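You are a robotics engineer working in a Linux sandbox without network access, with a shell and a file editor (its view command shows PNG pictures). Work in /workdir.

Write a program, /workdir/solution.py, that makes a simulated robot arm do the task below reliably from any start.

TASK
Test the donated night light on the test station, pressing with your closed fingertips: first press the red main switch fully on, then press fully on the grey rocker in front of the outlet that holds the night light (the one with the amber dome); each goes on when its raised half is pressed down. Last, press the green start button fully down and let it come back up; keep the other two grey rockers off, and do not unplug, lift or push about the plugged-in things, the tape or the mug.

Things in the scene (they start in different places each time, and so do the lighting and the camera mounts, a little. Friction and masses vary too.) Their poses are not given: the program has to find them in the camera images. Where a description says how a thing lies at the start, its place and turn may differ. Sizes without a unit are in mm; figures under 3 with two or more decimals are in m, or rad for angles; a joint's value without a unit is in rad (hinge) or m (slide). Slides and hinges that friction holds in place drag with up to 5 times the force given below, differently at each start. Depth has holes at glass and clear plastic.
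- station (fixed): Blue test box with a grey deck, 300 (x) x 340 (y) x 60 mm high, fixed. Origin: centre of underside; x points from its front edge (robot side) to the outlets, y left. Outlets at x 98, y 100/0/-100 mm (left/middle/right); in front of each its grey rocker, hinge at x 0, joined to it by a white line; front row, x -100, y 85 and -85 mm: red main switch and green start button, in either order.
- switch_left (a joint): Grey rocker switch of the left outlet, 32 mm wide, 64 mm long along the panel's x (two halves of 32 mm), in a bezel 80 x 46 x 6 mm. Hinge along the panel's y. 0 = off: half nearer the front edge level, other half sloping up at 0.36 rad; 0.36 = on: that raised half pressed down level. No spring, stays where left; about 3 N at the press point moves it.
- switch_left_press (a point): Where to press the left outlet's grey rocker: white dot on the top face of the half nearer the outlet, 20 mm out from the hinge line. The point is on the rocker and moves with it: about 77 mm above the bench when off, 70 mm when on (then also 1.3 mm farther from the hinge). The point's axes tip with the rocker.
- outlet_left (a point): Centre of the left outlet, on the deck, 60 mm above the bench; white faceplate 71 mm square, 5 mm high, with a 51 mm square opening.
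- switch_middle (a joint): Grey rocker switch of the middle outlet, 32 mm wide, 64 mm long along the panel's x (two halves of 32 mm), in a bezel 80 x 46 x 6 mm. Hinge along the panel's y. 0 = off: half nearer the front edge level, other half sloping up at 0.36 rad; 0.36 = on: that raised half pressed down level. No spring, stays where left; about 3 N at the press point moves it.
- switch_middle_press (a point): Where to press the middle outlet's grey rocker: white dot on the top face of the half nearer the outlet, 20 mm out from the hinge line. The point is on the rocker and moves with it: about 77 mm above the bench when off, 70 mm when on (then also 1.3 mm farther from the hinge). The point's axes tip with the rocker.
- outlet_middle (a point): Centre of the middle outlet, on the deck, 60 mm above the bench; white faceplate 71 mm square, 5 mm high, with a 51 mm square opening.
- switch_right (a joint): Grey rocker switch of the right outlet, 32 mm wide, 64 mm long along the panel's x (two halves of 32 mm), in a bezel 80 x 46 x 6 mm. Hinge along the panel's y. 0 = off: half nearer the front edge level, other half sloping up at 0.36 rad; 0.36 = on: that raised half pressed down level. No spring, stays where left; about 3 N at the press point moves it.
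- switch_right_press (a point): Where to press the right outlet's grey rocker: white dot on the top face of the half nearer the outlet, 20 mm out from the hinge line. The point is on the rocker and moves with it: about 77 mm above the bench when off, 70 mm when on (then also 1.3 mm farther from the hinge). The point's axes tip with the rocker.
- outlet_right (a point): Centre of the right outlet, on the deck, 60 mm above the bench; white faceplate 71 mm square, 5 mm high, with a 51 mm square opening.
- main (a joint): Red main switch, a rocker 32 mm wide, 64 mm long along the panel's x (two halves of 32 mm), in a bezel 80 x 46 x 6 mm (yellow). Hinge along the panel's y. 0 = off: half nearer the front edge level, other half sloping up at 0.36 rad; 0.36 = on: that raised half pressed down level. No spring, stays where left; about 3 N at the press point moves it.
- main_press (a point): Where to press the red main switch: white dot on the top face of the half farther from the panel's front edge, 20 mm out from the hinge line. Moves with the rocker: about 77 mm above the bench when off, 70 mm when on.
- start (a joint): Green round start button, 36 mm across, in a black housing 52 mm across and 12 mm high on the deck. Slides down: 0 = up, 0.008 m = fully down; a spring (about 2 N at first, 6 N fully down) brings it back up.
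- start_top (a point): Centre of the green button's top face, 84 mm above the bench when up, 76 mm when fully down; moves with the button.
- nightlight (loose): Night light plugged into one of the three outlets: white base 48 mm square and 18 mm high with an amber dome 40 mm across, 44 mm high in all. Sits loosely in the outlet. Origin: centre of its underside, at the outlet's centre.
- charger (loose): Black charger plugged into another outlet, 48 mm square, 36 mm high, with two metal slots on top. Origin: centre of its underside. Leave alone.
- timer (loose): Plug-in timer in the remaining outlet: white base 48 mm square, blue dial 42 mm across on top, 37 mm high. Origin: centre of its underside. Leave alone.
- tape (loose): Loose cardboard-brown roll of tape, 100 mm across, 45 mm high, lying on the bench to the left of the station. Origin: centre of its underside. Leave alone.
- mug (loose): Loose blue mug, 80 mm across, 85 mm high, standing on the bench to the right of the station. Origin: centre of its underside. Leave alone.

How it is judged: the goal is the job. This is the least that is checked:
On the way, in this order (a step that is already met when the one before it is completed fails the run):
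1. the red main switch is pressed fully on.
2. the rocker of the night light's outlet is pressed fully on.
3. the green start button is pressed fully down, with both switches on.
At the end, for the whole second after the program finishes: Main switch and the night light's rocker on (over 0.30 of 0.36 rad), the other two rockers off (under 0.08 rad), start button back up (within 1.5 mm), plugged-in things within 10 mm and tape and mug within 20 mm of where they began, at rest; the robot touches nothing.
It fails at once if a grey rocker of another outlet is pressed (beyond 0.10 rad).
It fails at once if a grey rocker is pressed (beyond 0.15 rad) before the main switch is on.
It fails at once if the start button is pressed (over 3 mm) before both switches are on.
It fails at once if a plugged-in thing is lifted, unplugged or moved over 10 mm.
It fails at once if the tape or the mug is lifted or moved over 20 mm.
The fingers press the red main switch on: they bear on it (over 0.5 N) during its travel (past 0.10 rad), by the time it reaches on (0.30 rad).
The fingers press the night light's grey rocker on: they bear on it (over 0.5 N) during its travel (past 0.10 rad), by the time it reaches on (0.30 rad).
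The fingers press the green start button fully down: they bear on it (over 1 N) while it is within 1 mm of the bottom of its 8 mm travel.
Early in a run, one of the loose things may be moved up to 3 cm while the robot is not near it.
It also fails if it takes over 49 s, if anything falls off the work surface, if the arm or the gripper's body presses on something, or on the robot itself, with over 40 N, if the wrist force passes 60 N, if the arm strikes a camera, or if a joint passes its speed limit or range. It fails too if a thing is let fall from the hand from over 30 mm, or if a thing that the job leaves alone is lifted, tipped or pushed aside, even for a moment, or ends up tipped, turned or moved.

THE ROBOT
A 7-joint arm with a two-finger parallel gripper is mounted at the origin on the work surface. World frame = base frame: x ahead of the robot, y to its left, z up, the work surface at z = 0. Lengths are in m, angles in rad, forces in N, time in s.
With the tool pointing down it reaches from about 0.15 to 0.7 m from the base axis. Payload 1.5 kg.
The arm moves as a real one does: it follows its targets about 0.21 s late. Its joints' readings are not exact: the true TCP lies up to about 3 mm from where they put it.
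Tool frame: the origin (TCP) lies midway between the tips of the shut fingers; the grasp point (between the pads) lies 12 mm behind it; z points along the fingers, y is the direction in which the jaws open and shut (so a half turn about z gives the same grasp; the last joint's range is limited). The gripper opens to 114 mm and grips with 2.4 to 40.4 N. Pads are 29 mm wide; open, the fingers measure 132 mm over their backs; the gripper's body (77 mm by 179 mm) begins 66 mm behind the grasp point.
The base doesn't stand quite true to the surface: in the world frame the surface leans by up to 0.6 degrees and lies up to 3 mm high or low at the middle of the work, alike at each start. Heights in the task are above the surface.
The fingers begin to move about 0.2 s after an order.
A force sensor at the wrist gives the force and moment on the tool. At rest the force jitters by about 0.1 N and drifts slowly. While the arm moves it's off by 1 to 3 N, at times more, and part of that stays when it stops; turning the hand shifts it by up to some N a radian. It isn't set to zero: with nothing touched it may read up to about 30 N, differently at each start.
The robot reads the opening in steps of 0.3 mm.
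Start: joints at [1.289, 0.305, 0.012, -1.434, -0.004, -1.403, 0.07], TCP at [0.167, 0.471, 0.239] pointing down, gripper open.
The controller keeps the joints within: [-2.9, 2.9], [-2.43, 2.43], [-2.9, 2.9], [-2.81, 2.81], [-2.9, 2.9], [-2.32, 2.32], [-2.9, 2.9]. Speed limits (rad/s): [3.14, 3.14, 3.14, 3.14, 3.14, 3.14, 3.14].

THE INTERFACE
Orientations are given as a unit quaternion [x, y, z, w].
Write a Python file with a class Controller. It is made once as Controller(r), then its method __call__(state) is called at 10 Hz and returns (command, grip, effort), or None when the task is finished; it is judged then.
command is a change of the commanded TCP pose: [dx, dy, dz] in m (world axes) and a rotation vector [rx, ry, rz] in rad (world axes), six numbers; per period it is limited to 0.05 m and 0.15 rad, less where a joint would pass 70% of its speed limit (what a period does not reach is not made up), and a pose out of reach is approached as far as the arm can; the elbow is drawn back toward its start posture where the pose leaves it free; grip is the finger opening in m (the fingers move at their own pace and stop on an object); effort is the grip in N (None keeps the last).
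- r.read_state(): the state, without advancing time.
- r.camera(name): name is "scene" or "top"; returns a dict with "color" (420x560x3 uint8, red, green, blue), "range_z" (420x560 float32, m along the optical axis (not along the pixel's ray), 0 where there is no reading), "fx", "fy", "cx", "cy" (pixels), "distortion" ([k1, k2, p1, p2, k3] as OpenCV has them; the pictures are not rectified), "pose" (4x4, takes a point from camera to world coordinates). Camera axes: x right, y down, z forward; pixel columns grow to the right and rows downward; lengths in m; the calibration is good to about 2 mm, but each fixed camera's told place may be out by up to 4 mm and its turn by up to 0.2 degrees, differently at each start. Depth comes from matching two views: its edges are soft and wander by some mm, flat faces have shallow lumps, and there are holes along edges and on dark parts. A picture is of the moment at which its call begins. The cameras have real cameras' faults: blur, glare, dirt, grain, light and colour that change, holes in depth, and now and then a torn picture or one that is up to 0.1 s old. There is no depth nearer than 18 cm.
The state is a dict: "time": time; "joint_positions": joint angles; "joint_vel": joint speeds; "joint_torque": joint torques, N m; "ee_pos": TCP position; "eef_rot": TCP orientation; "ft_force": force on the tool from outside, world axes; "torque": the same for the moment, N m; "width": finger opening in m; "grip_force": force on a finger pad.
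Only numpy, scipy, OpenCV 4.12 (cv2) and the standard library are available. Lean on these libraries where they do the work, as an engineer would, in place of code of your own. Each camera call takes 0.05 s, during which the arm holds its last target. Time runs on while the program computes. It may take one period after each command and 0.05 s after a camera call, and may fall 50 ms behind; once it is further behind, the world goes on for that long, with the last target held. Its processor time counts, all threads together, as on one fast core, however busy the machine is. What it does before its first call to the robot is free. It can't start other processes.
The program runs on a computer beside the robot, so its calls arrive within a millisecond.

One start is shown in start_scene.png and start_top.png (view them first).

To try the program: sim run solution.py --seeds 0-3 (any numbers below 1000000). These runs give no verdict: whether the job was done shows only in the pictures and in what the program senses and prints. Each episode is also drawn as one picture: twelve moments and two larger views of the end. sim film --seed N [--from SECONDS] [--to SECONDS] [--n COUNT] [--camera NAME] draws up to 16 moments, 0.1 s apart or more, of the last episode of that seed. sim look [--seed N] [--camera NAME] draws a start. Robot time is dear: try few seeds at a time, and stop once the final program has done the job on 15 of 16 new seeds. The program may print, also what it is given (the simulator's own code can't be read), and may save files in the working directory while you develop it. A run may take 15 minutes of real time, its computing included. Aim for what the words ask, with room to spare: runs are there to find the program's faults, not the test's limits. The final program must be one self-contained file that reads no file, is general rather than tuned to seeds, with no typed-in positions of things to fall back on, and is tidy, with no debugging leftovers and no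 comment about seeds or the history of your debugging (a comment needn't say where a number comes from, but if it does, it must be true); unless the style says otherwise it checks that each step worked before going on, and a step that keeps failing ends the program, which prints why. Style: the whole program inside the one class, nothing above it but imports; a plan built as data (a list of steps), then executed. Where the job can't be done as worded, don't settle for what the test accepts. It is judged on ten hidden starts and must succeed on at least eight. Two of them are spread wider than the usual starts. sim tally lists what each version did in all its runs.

View /workdir/start_scene.png

View /workdir/start_top.png

```bash
cd /workdir; ls -la; sim --help; sim run --help; sim look --help; nproc; python3 -c "import cv2,scipy;print(cv2.__version__,scipy.__version__)"
```

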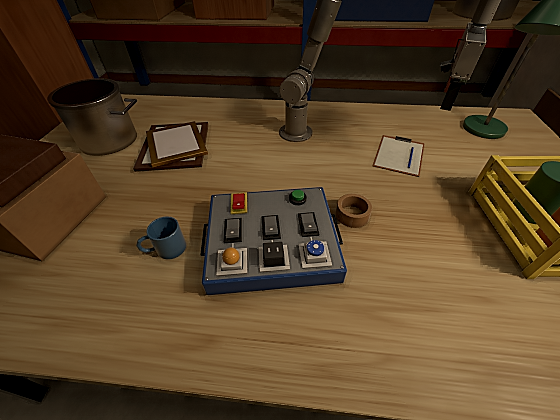

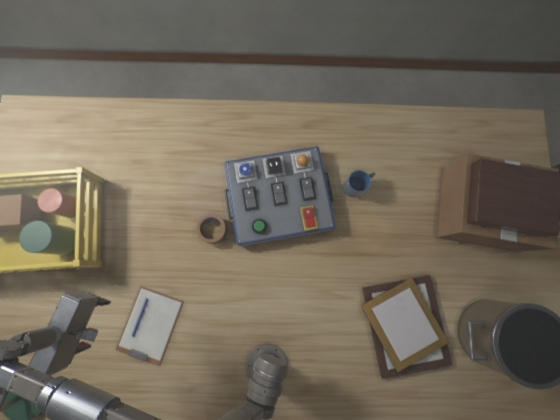

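```text
total 536
drwxr-xr-x  3 agent agent   4096 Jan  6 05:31 .
drwxr-xr-x 23 root  root    4096 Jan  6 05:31 ..
drwxr-xr-x  2 agent agent   4096 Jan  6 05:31 pics
-rw-r--r--  1 agent agent 280817 Jan  1  1970 start_scene.png
-rw-r--r--  1 agent agent 250880 Jan  1  1970 start_top.png
usage: sim [-h] {run,look,film,tally} ...

positional arguments:
  {run,look,film,tally}

options:
  -h, --help            show this help message and exit
usage: sim run [-h] [--seeds SEEDS] [--film] program

positional arguments:
  program

options:
  -h, --help     show this help message and exit
  --seeds SEEDS
  --film
usage: sim look [-h] [--seed SEED] [--camera CAMERA]

options:
  -h, --help       show this help message and exit
  --seed SEED
  --camera CAMERA
4
4.12.0 1.16.1
```

```bash
cd /workdir; mkdir -p data; cat > cap.py <<'E'
import numpy as np, pickle, os, time
class Controller:
    def __init__(s,r): s.r=r
    def __call__(s,st):
        d={'st':st,'f':{n:[s.r.camera(n) for _ in range(4)] for n in('top','scene')}}
        n=len(os.listdir('data'))
        pickle.dump(d,open(f'data/{n}.pkl','wb'))
        print(n,st)
        for k in d['f']:
            c=d['f'][k][0]; print(k,{a:c[a] for a in c if a not in('color','range_z')})
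        return None
E
sim run cap.py --seeds 0-7; ls data pics; sim tally
```

```text
seed 0: ran (1.7 s)
  peaks (forces smoothed over 0.04 s; joint_speed as a share of its limit): {'wrist_N': 0.02, 'joint_speed': 0.0}
  printed:
    3 {'time': 0.0, 'joint_positions': array([ 1.28962999e+00,  3.04900659e-01,  1.45878871e-02, -1.43392201e+00,
           -3.35770331e-04, -1.40284226e+00,  6.88691049e-02]), 'joint_vel': array([-0.0018963 , -0.00107621, -0.00160105,  0.00117859, -0.00042436,
            0.00193233,  0.00017372]), 'joint_torque': array([-4.69964495e-02, -1.98002788e+01, -4.99640171e-01,  1.05702345e+01,
           -4.05076903e-01, -2.76185677e-01,  4.47033320e-03]), 'ee_pos': array([0.16406687, 0.47235992, 0.23829426]), 'eef_rot': array([ 0.81540434,  0.57888831, -0.00129857, -0.0015527 ]), 'ft_force': array([  7.16019244,  14.03511434, -23.52624495]), 'torque': array([ 0.34542227, -0.43270491, -0.15471899]), 'grip_force': 0.0, 'width': 0.11416299999999999}
    top {'fx': 342.39625, 'fy': 341.89750000000004, 'cx': 277.02375, 'cy': 207.42624999999998, 'distortion': array([-0.05383,  0.0624 ,  0.00013,  0.00065, -0.02057]), 'pose': array([[-0.0058643 , -0.98048849,  0.19648899,  0.31639876],
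           [-0.99996534,  0.00458863, -0.00694694, -0.01543925],
           [ 0.00590978, -0.19652292, -0.98048142,  1.19505344],
           [ 0.        ,  0.        ,  0.        ,  1.        ]])}
    scene {'fx': 288.3222222222222, 'fy': 288.3222222222222, 'cx': 279.5, 'cy': 209.5, 'distortion': array([-0.0091,  0.0116,  0.    ,  0.    ,  0.    ]), 'pose': array([[-0.15059821,  0.74619679, -0.64846783,  1.04953644],
           [ 0.98859434,  0.11446145, -0.09787651,  0.07000923],
           [ 0.00118943, -0.65581165, -0.75492361,  0.67306304],
           [ 0.        ,  0.        ,  0.        ,  1.        ]])}
seed 1: ran (1.7 s)
  peaks (forces smoothed over 0.04 s; joint_speed as a share of its limit): {'wrist_N': 0.02, 'joint_speed': 0.0}
  printed:
    2 {'time': 0.0, 'joint_positions': array([ 1.28964308e+00,  3.04912654e-01,  1.45696339e-02, -1.43393504e+00,
           -3.32072954e-04, -1.40280764e+00,  6.88432343e-02]), 'joint_vel': array([-0.00162894, -0.00039721,  0.00188716,  0.00276027, -0.00019486,
            0.00054453,  0.00069752]), 'joint_torque': array([-4.63528659e-02, -1.97954899e+01, -4.97337984e-01,  1.05759351e+01,
           -4.00811035e-01, -2.74346414e-01,  4.39535231e-03]), 'ee_pos': array([0.16406902, 0.47236488, 0.23828384]), 'eef_rot': array([ 0.8153983 ,  0.57889681, -0.00129434, -0.00155509]), 'ft_force': array([  2.16554601, -13.18527875,  -6.06130438]), 'torque': array([-0.14648774,  0.04141039, -0.1569244 ]), 'grip_force': 0.0, 'width': 0.11416299999999999}
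    top {'fx': 342.39625, 'fy': 341.89750000000004, 'cx': 277.02375, 'cy': 207.42624999999998, 'distortion': array([-0.05383,  0.0624 ,  0.00013,  0.00065, -0.02057]), 'pose': array([[-0.04139778, -0.97803305,  0.20429776,  0.30136468],
           [-0.99913478,  0.04133927, -0.00455601, -0.00552953],
           [-0.00398959, -0.2043096 , -0.97889819,  1.21765959],
           [ 0.        ,  0.        ,  0.        ,  1.        ]])}
    scene {'fx': 288.3222222222222, 'fy': 288.3222222222222, 'cx': 279.5, 'cy': 209.5, 'distortion': array([-0.0091,  0.0116,  0.    ,  0.    ,  0.    ]), 'pose': array([[-0.0910424 ,  0.73406293, -0.67295089,  1.05146722],
           [ 0.99584416,  0.06872922, -0.05975543,  0.04786297],
           [ 0.00238715, -0.67559449, -0.73726955,  0.63669392],
           [ 0.        ,  0.        ,  0.        ,  1.        ]])}
seed 2: ran (1.7 s)
  peaks (forces smoothed over 0.04 s; joint_speed as a share of its limit): {'wrist_N': 0.02, 'joint_speed': 0.0}
  printed:
    1 {'time': 0.0, 'joint_positions': array([ 1.28966069e+00,  3.04913102e-01,  1.45780519e-02, -1.43392323e+00,
           -3.46313069e-04, -1.40279714e+00,  6.88519571e-02]), 'joint_vel': array([ 0.00107175,  0.00033226,  0.00100881, -0.00015432, -0.00042056,
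           -0.00038837,  0.00013236]), 'joint_torque': array([-4.70828426e-02, -1.97998856e+01, -5.04495335e-01,  1.05701822e+01,
           -4.03764940e-01, -2.75860663e-01, -7.09590850e-04]), 'ee_pos': array([0.16406357, 0.47237599, 0.2382882 ]), 'eef_rot': array([ 0.81539273,  0.57890467, -0.00128225, -0.00155755]), 'ft_force': array([ -0.53290635,  -5.18457646, -20.13774462]), 'torque': array([ 0.1744071 ,  0.27911008, -0.07762839]), 'grip_force': 0.0, 'width': 0.11416299999999999}
    top {'fx': 342.39625, 'fy': 341.89750000000004, 'cx': 277.02375, 'cy': 207.42624999999998, 'distortion': array([-0.05383,  0.0624 ,  0.00013,  0.00065, -0.02057]), 'pose': array([[ 0.01465696, -0.97989079,  0.19899551,  0.31104057],
           [-0.99936109, -0.02084426, -0.0290333 ,  0.01239462],
           [ 0.03259738, -0.19844283, -0.97957024,  1.22066221],
           [ 0.        ,  0.        ,  0.        ,  1.        ]])}
    scene {'fx': 288.3222222222222, 'fy': 288.3222222222222, 'cx': 279.5, 'cy': 209.5, 'distortion': array([-0.0091,  0.0116,  0.    ,  0.    ,  0.    ]), 'pose': array([[-0.16176034,  0.73723939, -0.65598146,  1.06948653],
           [ 0.98662848,  0.10738736, -0.12260585,  0.07450478],
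           [-0.01994575, -0.66704276, -0.74475239,  0.66079824],
           [ 0.        ,  0.        ,  0.        ,  1.        ]])}
seed 3: ran (1.7 s)
  peaks (forces smoothed over 0.04 s; joint_speed as a share of its limit): {'wrist_N': 0.02, 'joint_speed': 0.0}
  printed:
    0 {'time': 0.0, 'joint_positions': array([ 1.28964800e+00,  3.04910747e-01,  1.45649791e-02, -1.43392472e+00,
           -3.14457046e-04, -1.40281454e+00,  6.88560843e-02]), 'joint_vel': array([ 0.00011739,  0.00069311, -0.00044767,  0.00027138, -0.00130634,
           -0.00195572, -0.00010607]), 'joint_torque': array([-4.22208876e-02, -1.97978406e+01, -5.01995117e-01,  1.05658088e+01,
           -4.03889442e-01, -2.73081081e-01,  5.39481073e-03]), 'ee_pos': array([0.16406375, 0.47236769, 0.23828811]), 'eef_rot': array([ 0.81540272,  0.57889056, -0.00129735, -0.00156293]), 'ft_force': array([ 6.56542541, -0.14214419,  0.38705162]), 'torque': array([-0.00118112, -0.08861389, -0.05102231]), 'grip_force': 0.0, 'width': 0.11416299999999999}
    top {'fx': 342.39625, 'fy': 341.89750000000004, 'cx': 277.02375, 'cy': 207.42624999999998, 'distortion': array([-0.05383,  0.0624 ,  0.00013,  0.00065, -0.02057]), 'pose': array([[ 0.02302357, -0.98517819,  0.16998191,  0.32430291],
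           [-0.99972923, -0.02211463,  0.00723892, -0.00452257],
           [-0.00337254, -0.17010255, -0.98542059,  1.22206431],
           [ 0.        ,  0.        ,  0.        ,  1.        ]])}
    scene {'fx': 288.3222222222222, 'fy': 288.3222222222222, 'cx': 279.5, 'cy': 209.5, 'distortion': array([-0.0091,  0.0116,  0.    ,  0.    ,  0.    ]), 'pose': array([[-0.13935938,  0.74135925, -0.65647958,  1.06805951],
           [ 0.99019856,  0.09812871, -0.09938593,  0.05861709],
           [-0.00926119, -0.66389549, -0.74776802,  0.66199296],
           [ 0.        ,  0.        ,  0.        ,  1.        ]])}
seed 4: ran (1.7 s)
  peaks (forces smoothed over 0.04 s; joint_speed as a share of its limit): {'wrist_N': 0.02, 'joint_speed': 0.0}
  printed:
    6 {'time': 0.0, 'joint_positions': array([ 1.28964616e+00,  3.04913205e-01,  1.45743559e-02, -1.43391422e+00,
           -3.29342671e-04, -1.40281543e+00,  6.88276812e-02]), 'joint_vel': array([-0.0005966 , -0.00113091, -0.00092623,  0.00160979, -0.00060513,
           -0.00120951, -0.00011081]), 'joint_torque': array([-4.53642722e-02, -1.98037612e+01, -5.03745127e-01,  1.05710605e+01,
           -4.06067960e-01, -2.69556209e-01, -1.86969490e-03]), 'ee_pos': array([0.1640662 , 0.47237184, 0.23829098]), 'eef_rot': array([ 0.81539174,  0.57890605, -0.0012908 , -0.00156065]), 'ft_force': array([-16.20860114,  -1.25036305,  -4.96338092]), 'torque': array([ 0.02540799,  0.50265556, -0.17556002]), 'grip_force': 0.0, 'width': 0.11416299999999999}
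    top {'fx': 342.39625, 'fy': 341.89750000000004, 'cx': 277.02375, 'cy': 207.42624999999998, 'distortion': array([-0.05383,  0.0624 ,  0.00013,  0.00065, -0.02057]), 'pose': array([[ 0.0930089 , -0.97425459,  0.20537122,  0.3020103 ],
           [-0.99563323, -0.0926609 ,  0.01133283, -0.01832459],
           [ 0.00798882, -0.20552847, -0.97861853,  1.22197477],
           [ 0.        ,  0.        ,  0.        ,  1.        ]])}
    scene {'fx': 288.3222222222222, 'fy': 288.3222222222222, 'cx': 279.5, 'cy': 209.5, 'distortion': array([-0.0091,  0.0116,  0.    ,  0.    ,  0.    ]), 'pose': array([[-0.12781377,  0.72184058, -0.68015426,  1.06584471],
           [ 0.99174652,  0.08601989, -0.09507581,  0.08429753],
           [-0.01012278, -0.68669262, -0.72687741,  0.65981635],
           [ 0.        ,  0.        ,  0.        ,  1.        ]])}
seed 5: ran (1.7 s)
  peaks (forces smoothed over 0.04 s; joint_speed as a share of its limit): {'wrist_N': 0.02, 'joint_speed': 0.0}
  printed:
    7 {'time': 0.0, 'joint_positions': array([ 1.28964899e+00,  3.04899326e-01,  1.45709526e-02, -1.43394468e+00,
           -3.26856278e-04, -1.40283188e+00,  6.88237170e-02]), 'joint_vel': array([-0.00096474, -0.00193969,  0.00046911,  0.00115009, -0.00050044,
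           -0.00314921, -0.00117084]), 'joint_torque': array([-4.33668449e-02, -1.98049244e+01, -4.99356048e-01,  1.05636045e+01,
           -4.06932124e-01, -2.77049972e-01,  6.42460015e-03]), 'ee_pos': array([0.16406091, 0.47235505, 0.23828675]), 'eef_rot': array([ 0.81539079,  0.57890737, -0.00130397, -0.00155066]), 'ft_force': array([  3.3253507 , -16.54945512,  -3.19482849]), 'torque': array([-0.97996017, -0.32776619,  0.69113847]), 'grip_force': 0.0, 'width': 0.11416299999999999}
    top {'fx': 342.39625, 'fy': 341.89750000000004, 'cx': 277.02375, 'cy': 207.42624999999998, 'distortion': array([-0.05383,  0.0624 ,  0.00013,  0.00065, -0.02057]), 'pose': array([[-0.01466651, -0.98127027,  0.19207696,  0.31028011],
           [-0.99968317,  0.01046039, -0.02289393,  0.00693098],
           [ 0.02045594, -0.19235188, -0.98111279,  1.20895763],
           [ 0.        ,  0.        ,  0.        ,  1.        ]])}
    scene {'fx': 288.3222222222222, 'fy': 288.3222222222222, 'cx': 279.5, 'cy': 209.5, 'distortion': array([-0.0091,  0.0116,  0.    ,  0.    ,  0.    ]), 'pose': array([[-0.1524777 ,  0.74021661, -0.65485107,  1.05491466],
           [ 0.98824804,  0.12142723, -0.09285064,  0.05648609],
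           [ 0.01078716, -0.66131293, -0.75003256,  0.65982415],
           [ 0.        ,  0.        ,  0.        ,  1.        ]])}
seed 6: ran (1.7 s)
  peaks (forces smoothed over 0.04 s; joint_speed as a share of its limit): {'wrist_N': 0.02, 'joint_speed': 0.0}
  printed:
    5 {'time': 0.0, 'joint_positions': array([ 1.28962881e+00,  3.04897176e-01,  1.45704798e-02, -1.43393033e+00,
           -3.50662825e-04, -1.40279940e+00,  6.88463630e-02]), 'joint_vel': array([ 5.25527121e-05, -1.27404065e-03, -6.70306174e-04,  1.74502220e-03,
           -9.34221043e-04, -1.32121647e-03,  6.23370777e-05]), 'joint_torque': array([-4.13030748e-02, -1.97957381e+01, -4.99435798e-01,  1.05710936e+01,
           -4.09048205e-01, -2.73405951e-01,  1.05185408e-03]), 'ee_pos': array([0.16408209, 0.472365  , 0.23829388]), 'eef_rot': array([ 0.81540221,  0.57889133, -0.00127754, -0.00155703]), 'ft_force': array([-7.43912476, 18.59051568,  2.09205109]), 'torque': array([0.48887832, 0.18127761, 0.12803237]), 'grip_force': 0.0, 'width': 0.11416299999999999}
    top {'fx': 342.39625, 'fy': 341.89750000000004, 'cx': 277.02375, 'cy': 207.42624999999998, 'distortion': array([-0.05383,  0.0624 ,  0.00013,  0.00065, -0.02057]), 'pose': array([[ 0.01181009, -0.98362216,  0.17985541,  0.33833103],
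           [-0.99990837, -0.01280744, -0.00438506, -0.01956187],
           [ 0.00661673, -0.17978714, -0.98368328,  1.21004578],
           [ 0.        ,  0.        ,  0.        ,  1.        ]])}
    scene {'fx': 288.3222222222222, 'fy': 288.3222222222222, 'cx': 279.5, 'cy': 209.5, 'distortion': array([-0.0091,  0.0116,  0.    ,  0.    ,  0.    ]), 'pose': array([[-0.11453091,  0.74629367, -0.65568927,  1.0507287 ],
           [ 0.99341635,  0.08432995, -0.07753972,  0.06249715],
           [-0.00257316, -0.66025314, -0.75103873,  0.66591902],
           [ 0.        ,  0.        ,  0.        ,  1.        ]])}
seed 7: ran (1.7 s)
  peaks (forces smoothed over 0.04 s; joint_speed as a share of its limit): {'wrist_N': 0.02, 'joint_speed': 0.0}
  printed:
    4 {'time': 0.0, 'joint_positions': array([ 1.28963361e+00,  3.04913651e-01,  1.45676911e-02, -1.43394970e+00,
           -3.29237159e-04, -1.40282764e+00,  6.88456750e-02]), 'joint_vel': array([ 1.47873783e-05, -1.58519511e-04,  1.41352237e-03,  1.30765193e-04,
           -6.32607523e-04, -1.27994015e-04, -7.95471896e-04]), 'joint_torque': array([-3.71701558e-02, -1.98032062e+01, -5.07400434e-01,  1.05755252e+01,
           -4.06420065e-01, -2.81334205e-01,  4.82230528e-03]), 'ee_pos': array([0.16407028, 0.47235163, 0.23827792]), 'eef_rot': array([ 0.8154024 ,  0.57889104, -0.00130883, -0.00154466]), 'ft_force': array([  3.88996774, -13.07265069,   1.48005227]), 'torque': array([-0.28619995, -0.07920687,  0.02302876]), 'grip_force': 0.0, 'width': 0.11416299999999999}
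    top {'fx': 342.39625, 'fy': 341.89750000000004, 'cx': 277.02375, 'cy': 207.42624999999998, 'distortion': array([-0.05383,  0.0624 ,  0.00013,  0.00065, -0.02057]), 'pose': array([[ 0.11221164, -0.97187387,  0.20705006,  0.29866495],
           [-0.99362694, -0.11198169,  0.01286852, -0.01396674],
           [ 0.01067924, -0.20717452, -0.97824571,  1.20119204],
           [ 0.        ,  0.        ,  0.        ,  1.        ]])}
    scene {'fx': 288.3222222222222, 'fy': 288.3222222222222, 'cx': 279.5, 'cy': 209.5, 'distortion': array([-0.0091,  0.0116,  0.    ,  0.    ,  0.    ]), 'pose': array([[-0.12234193,  0.73997812, -0.66141125,  1.04432331],
           [ 0.99224304,  0.07638733, -0.0980751 ,  0.05102306],
           [-0.02204999, -0.66827941, -0.74358351,  0.63536205],
           [ 0.        ,  0.        ,  0.        ,  1.        ]])}
8 run
data:
0.pkl
1.pkl
2.pkl
3.pkl
4.pkl
5.pkl
6.pkl
7.pkl

pics:
version 1, cap.py: 8 runs, on seeds 0-7; peak wrist force 0 N, highest fall 0 mm, largest shift of a thing to be left alone 0 mm
The program as it stands hasn't run.
```

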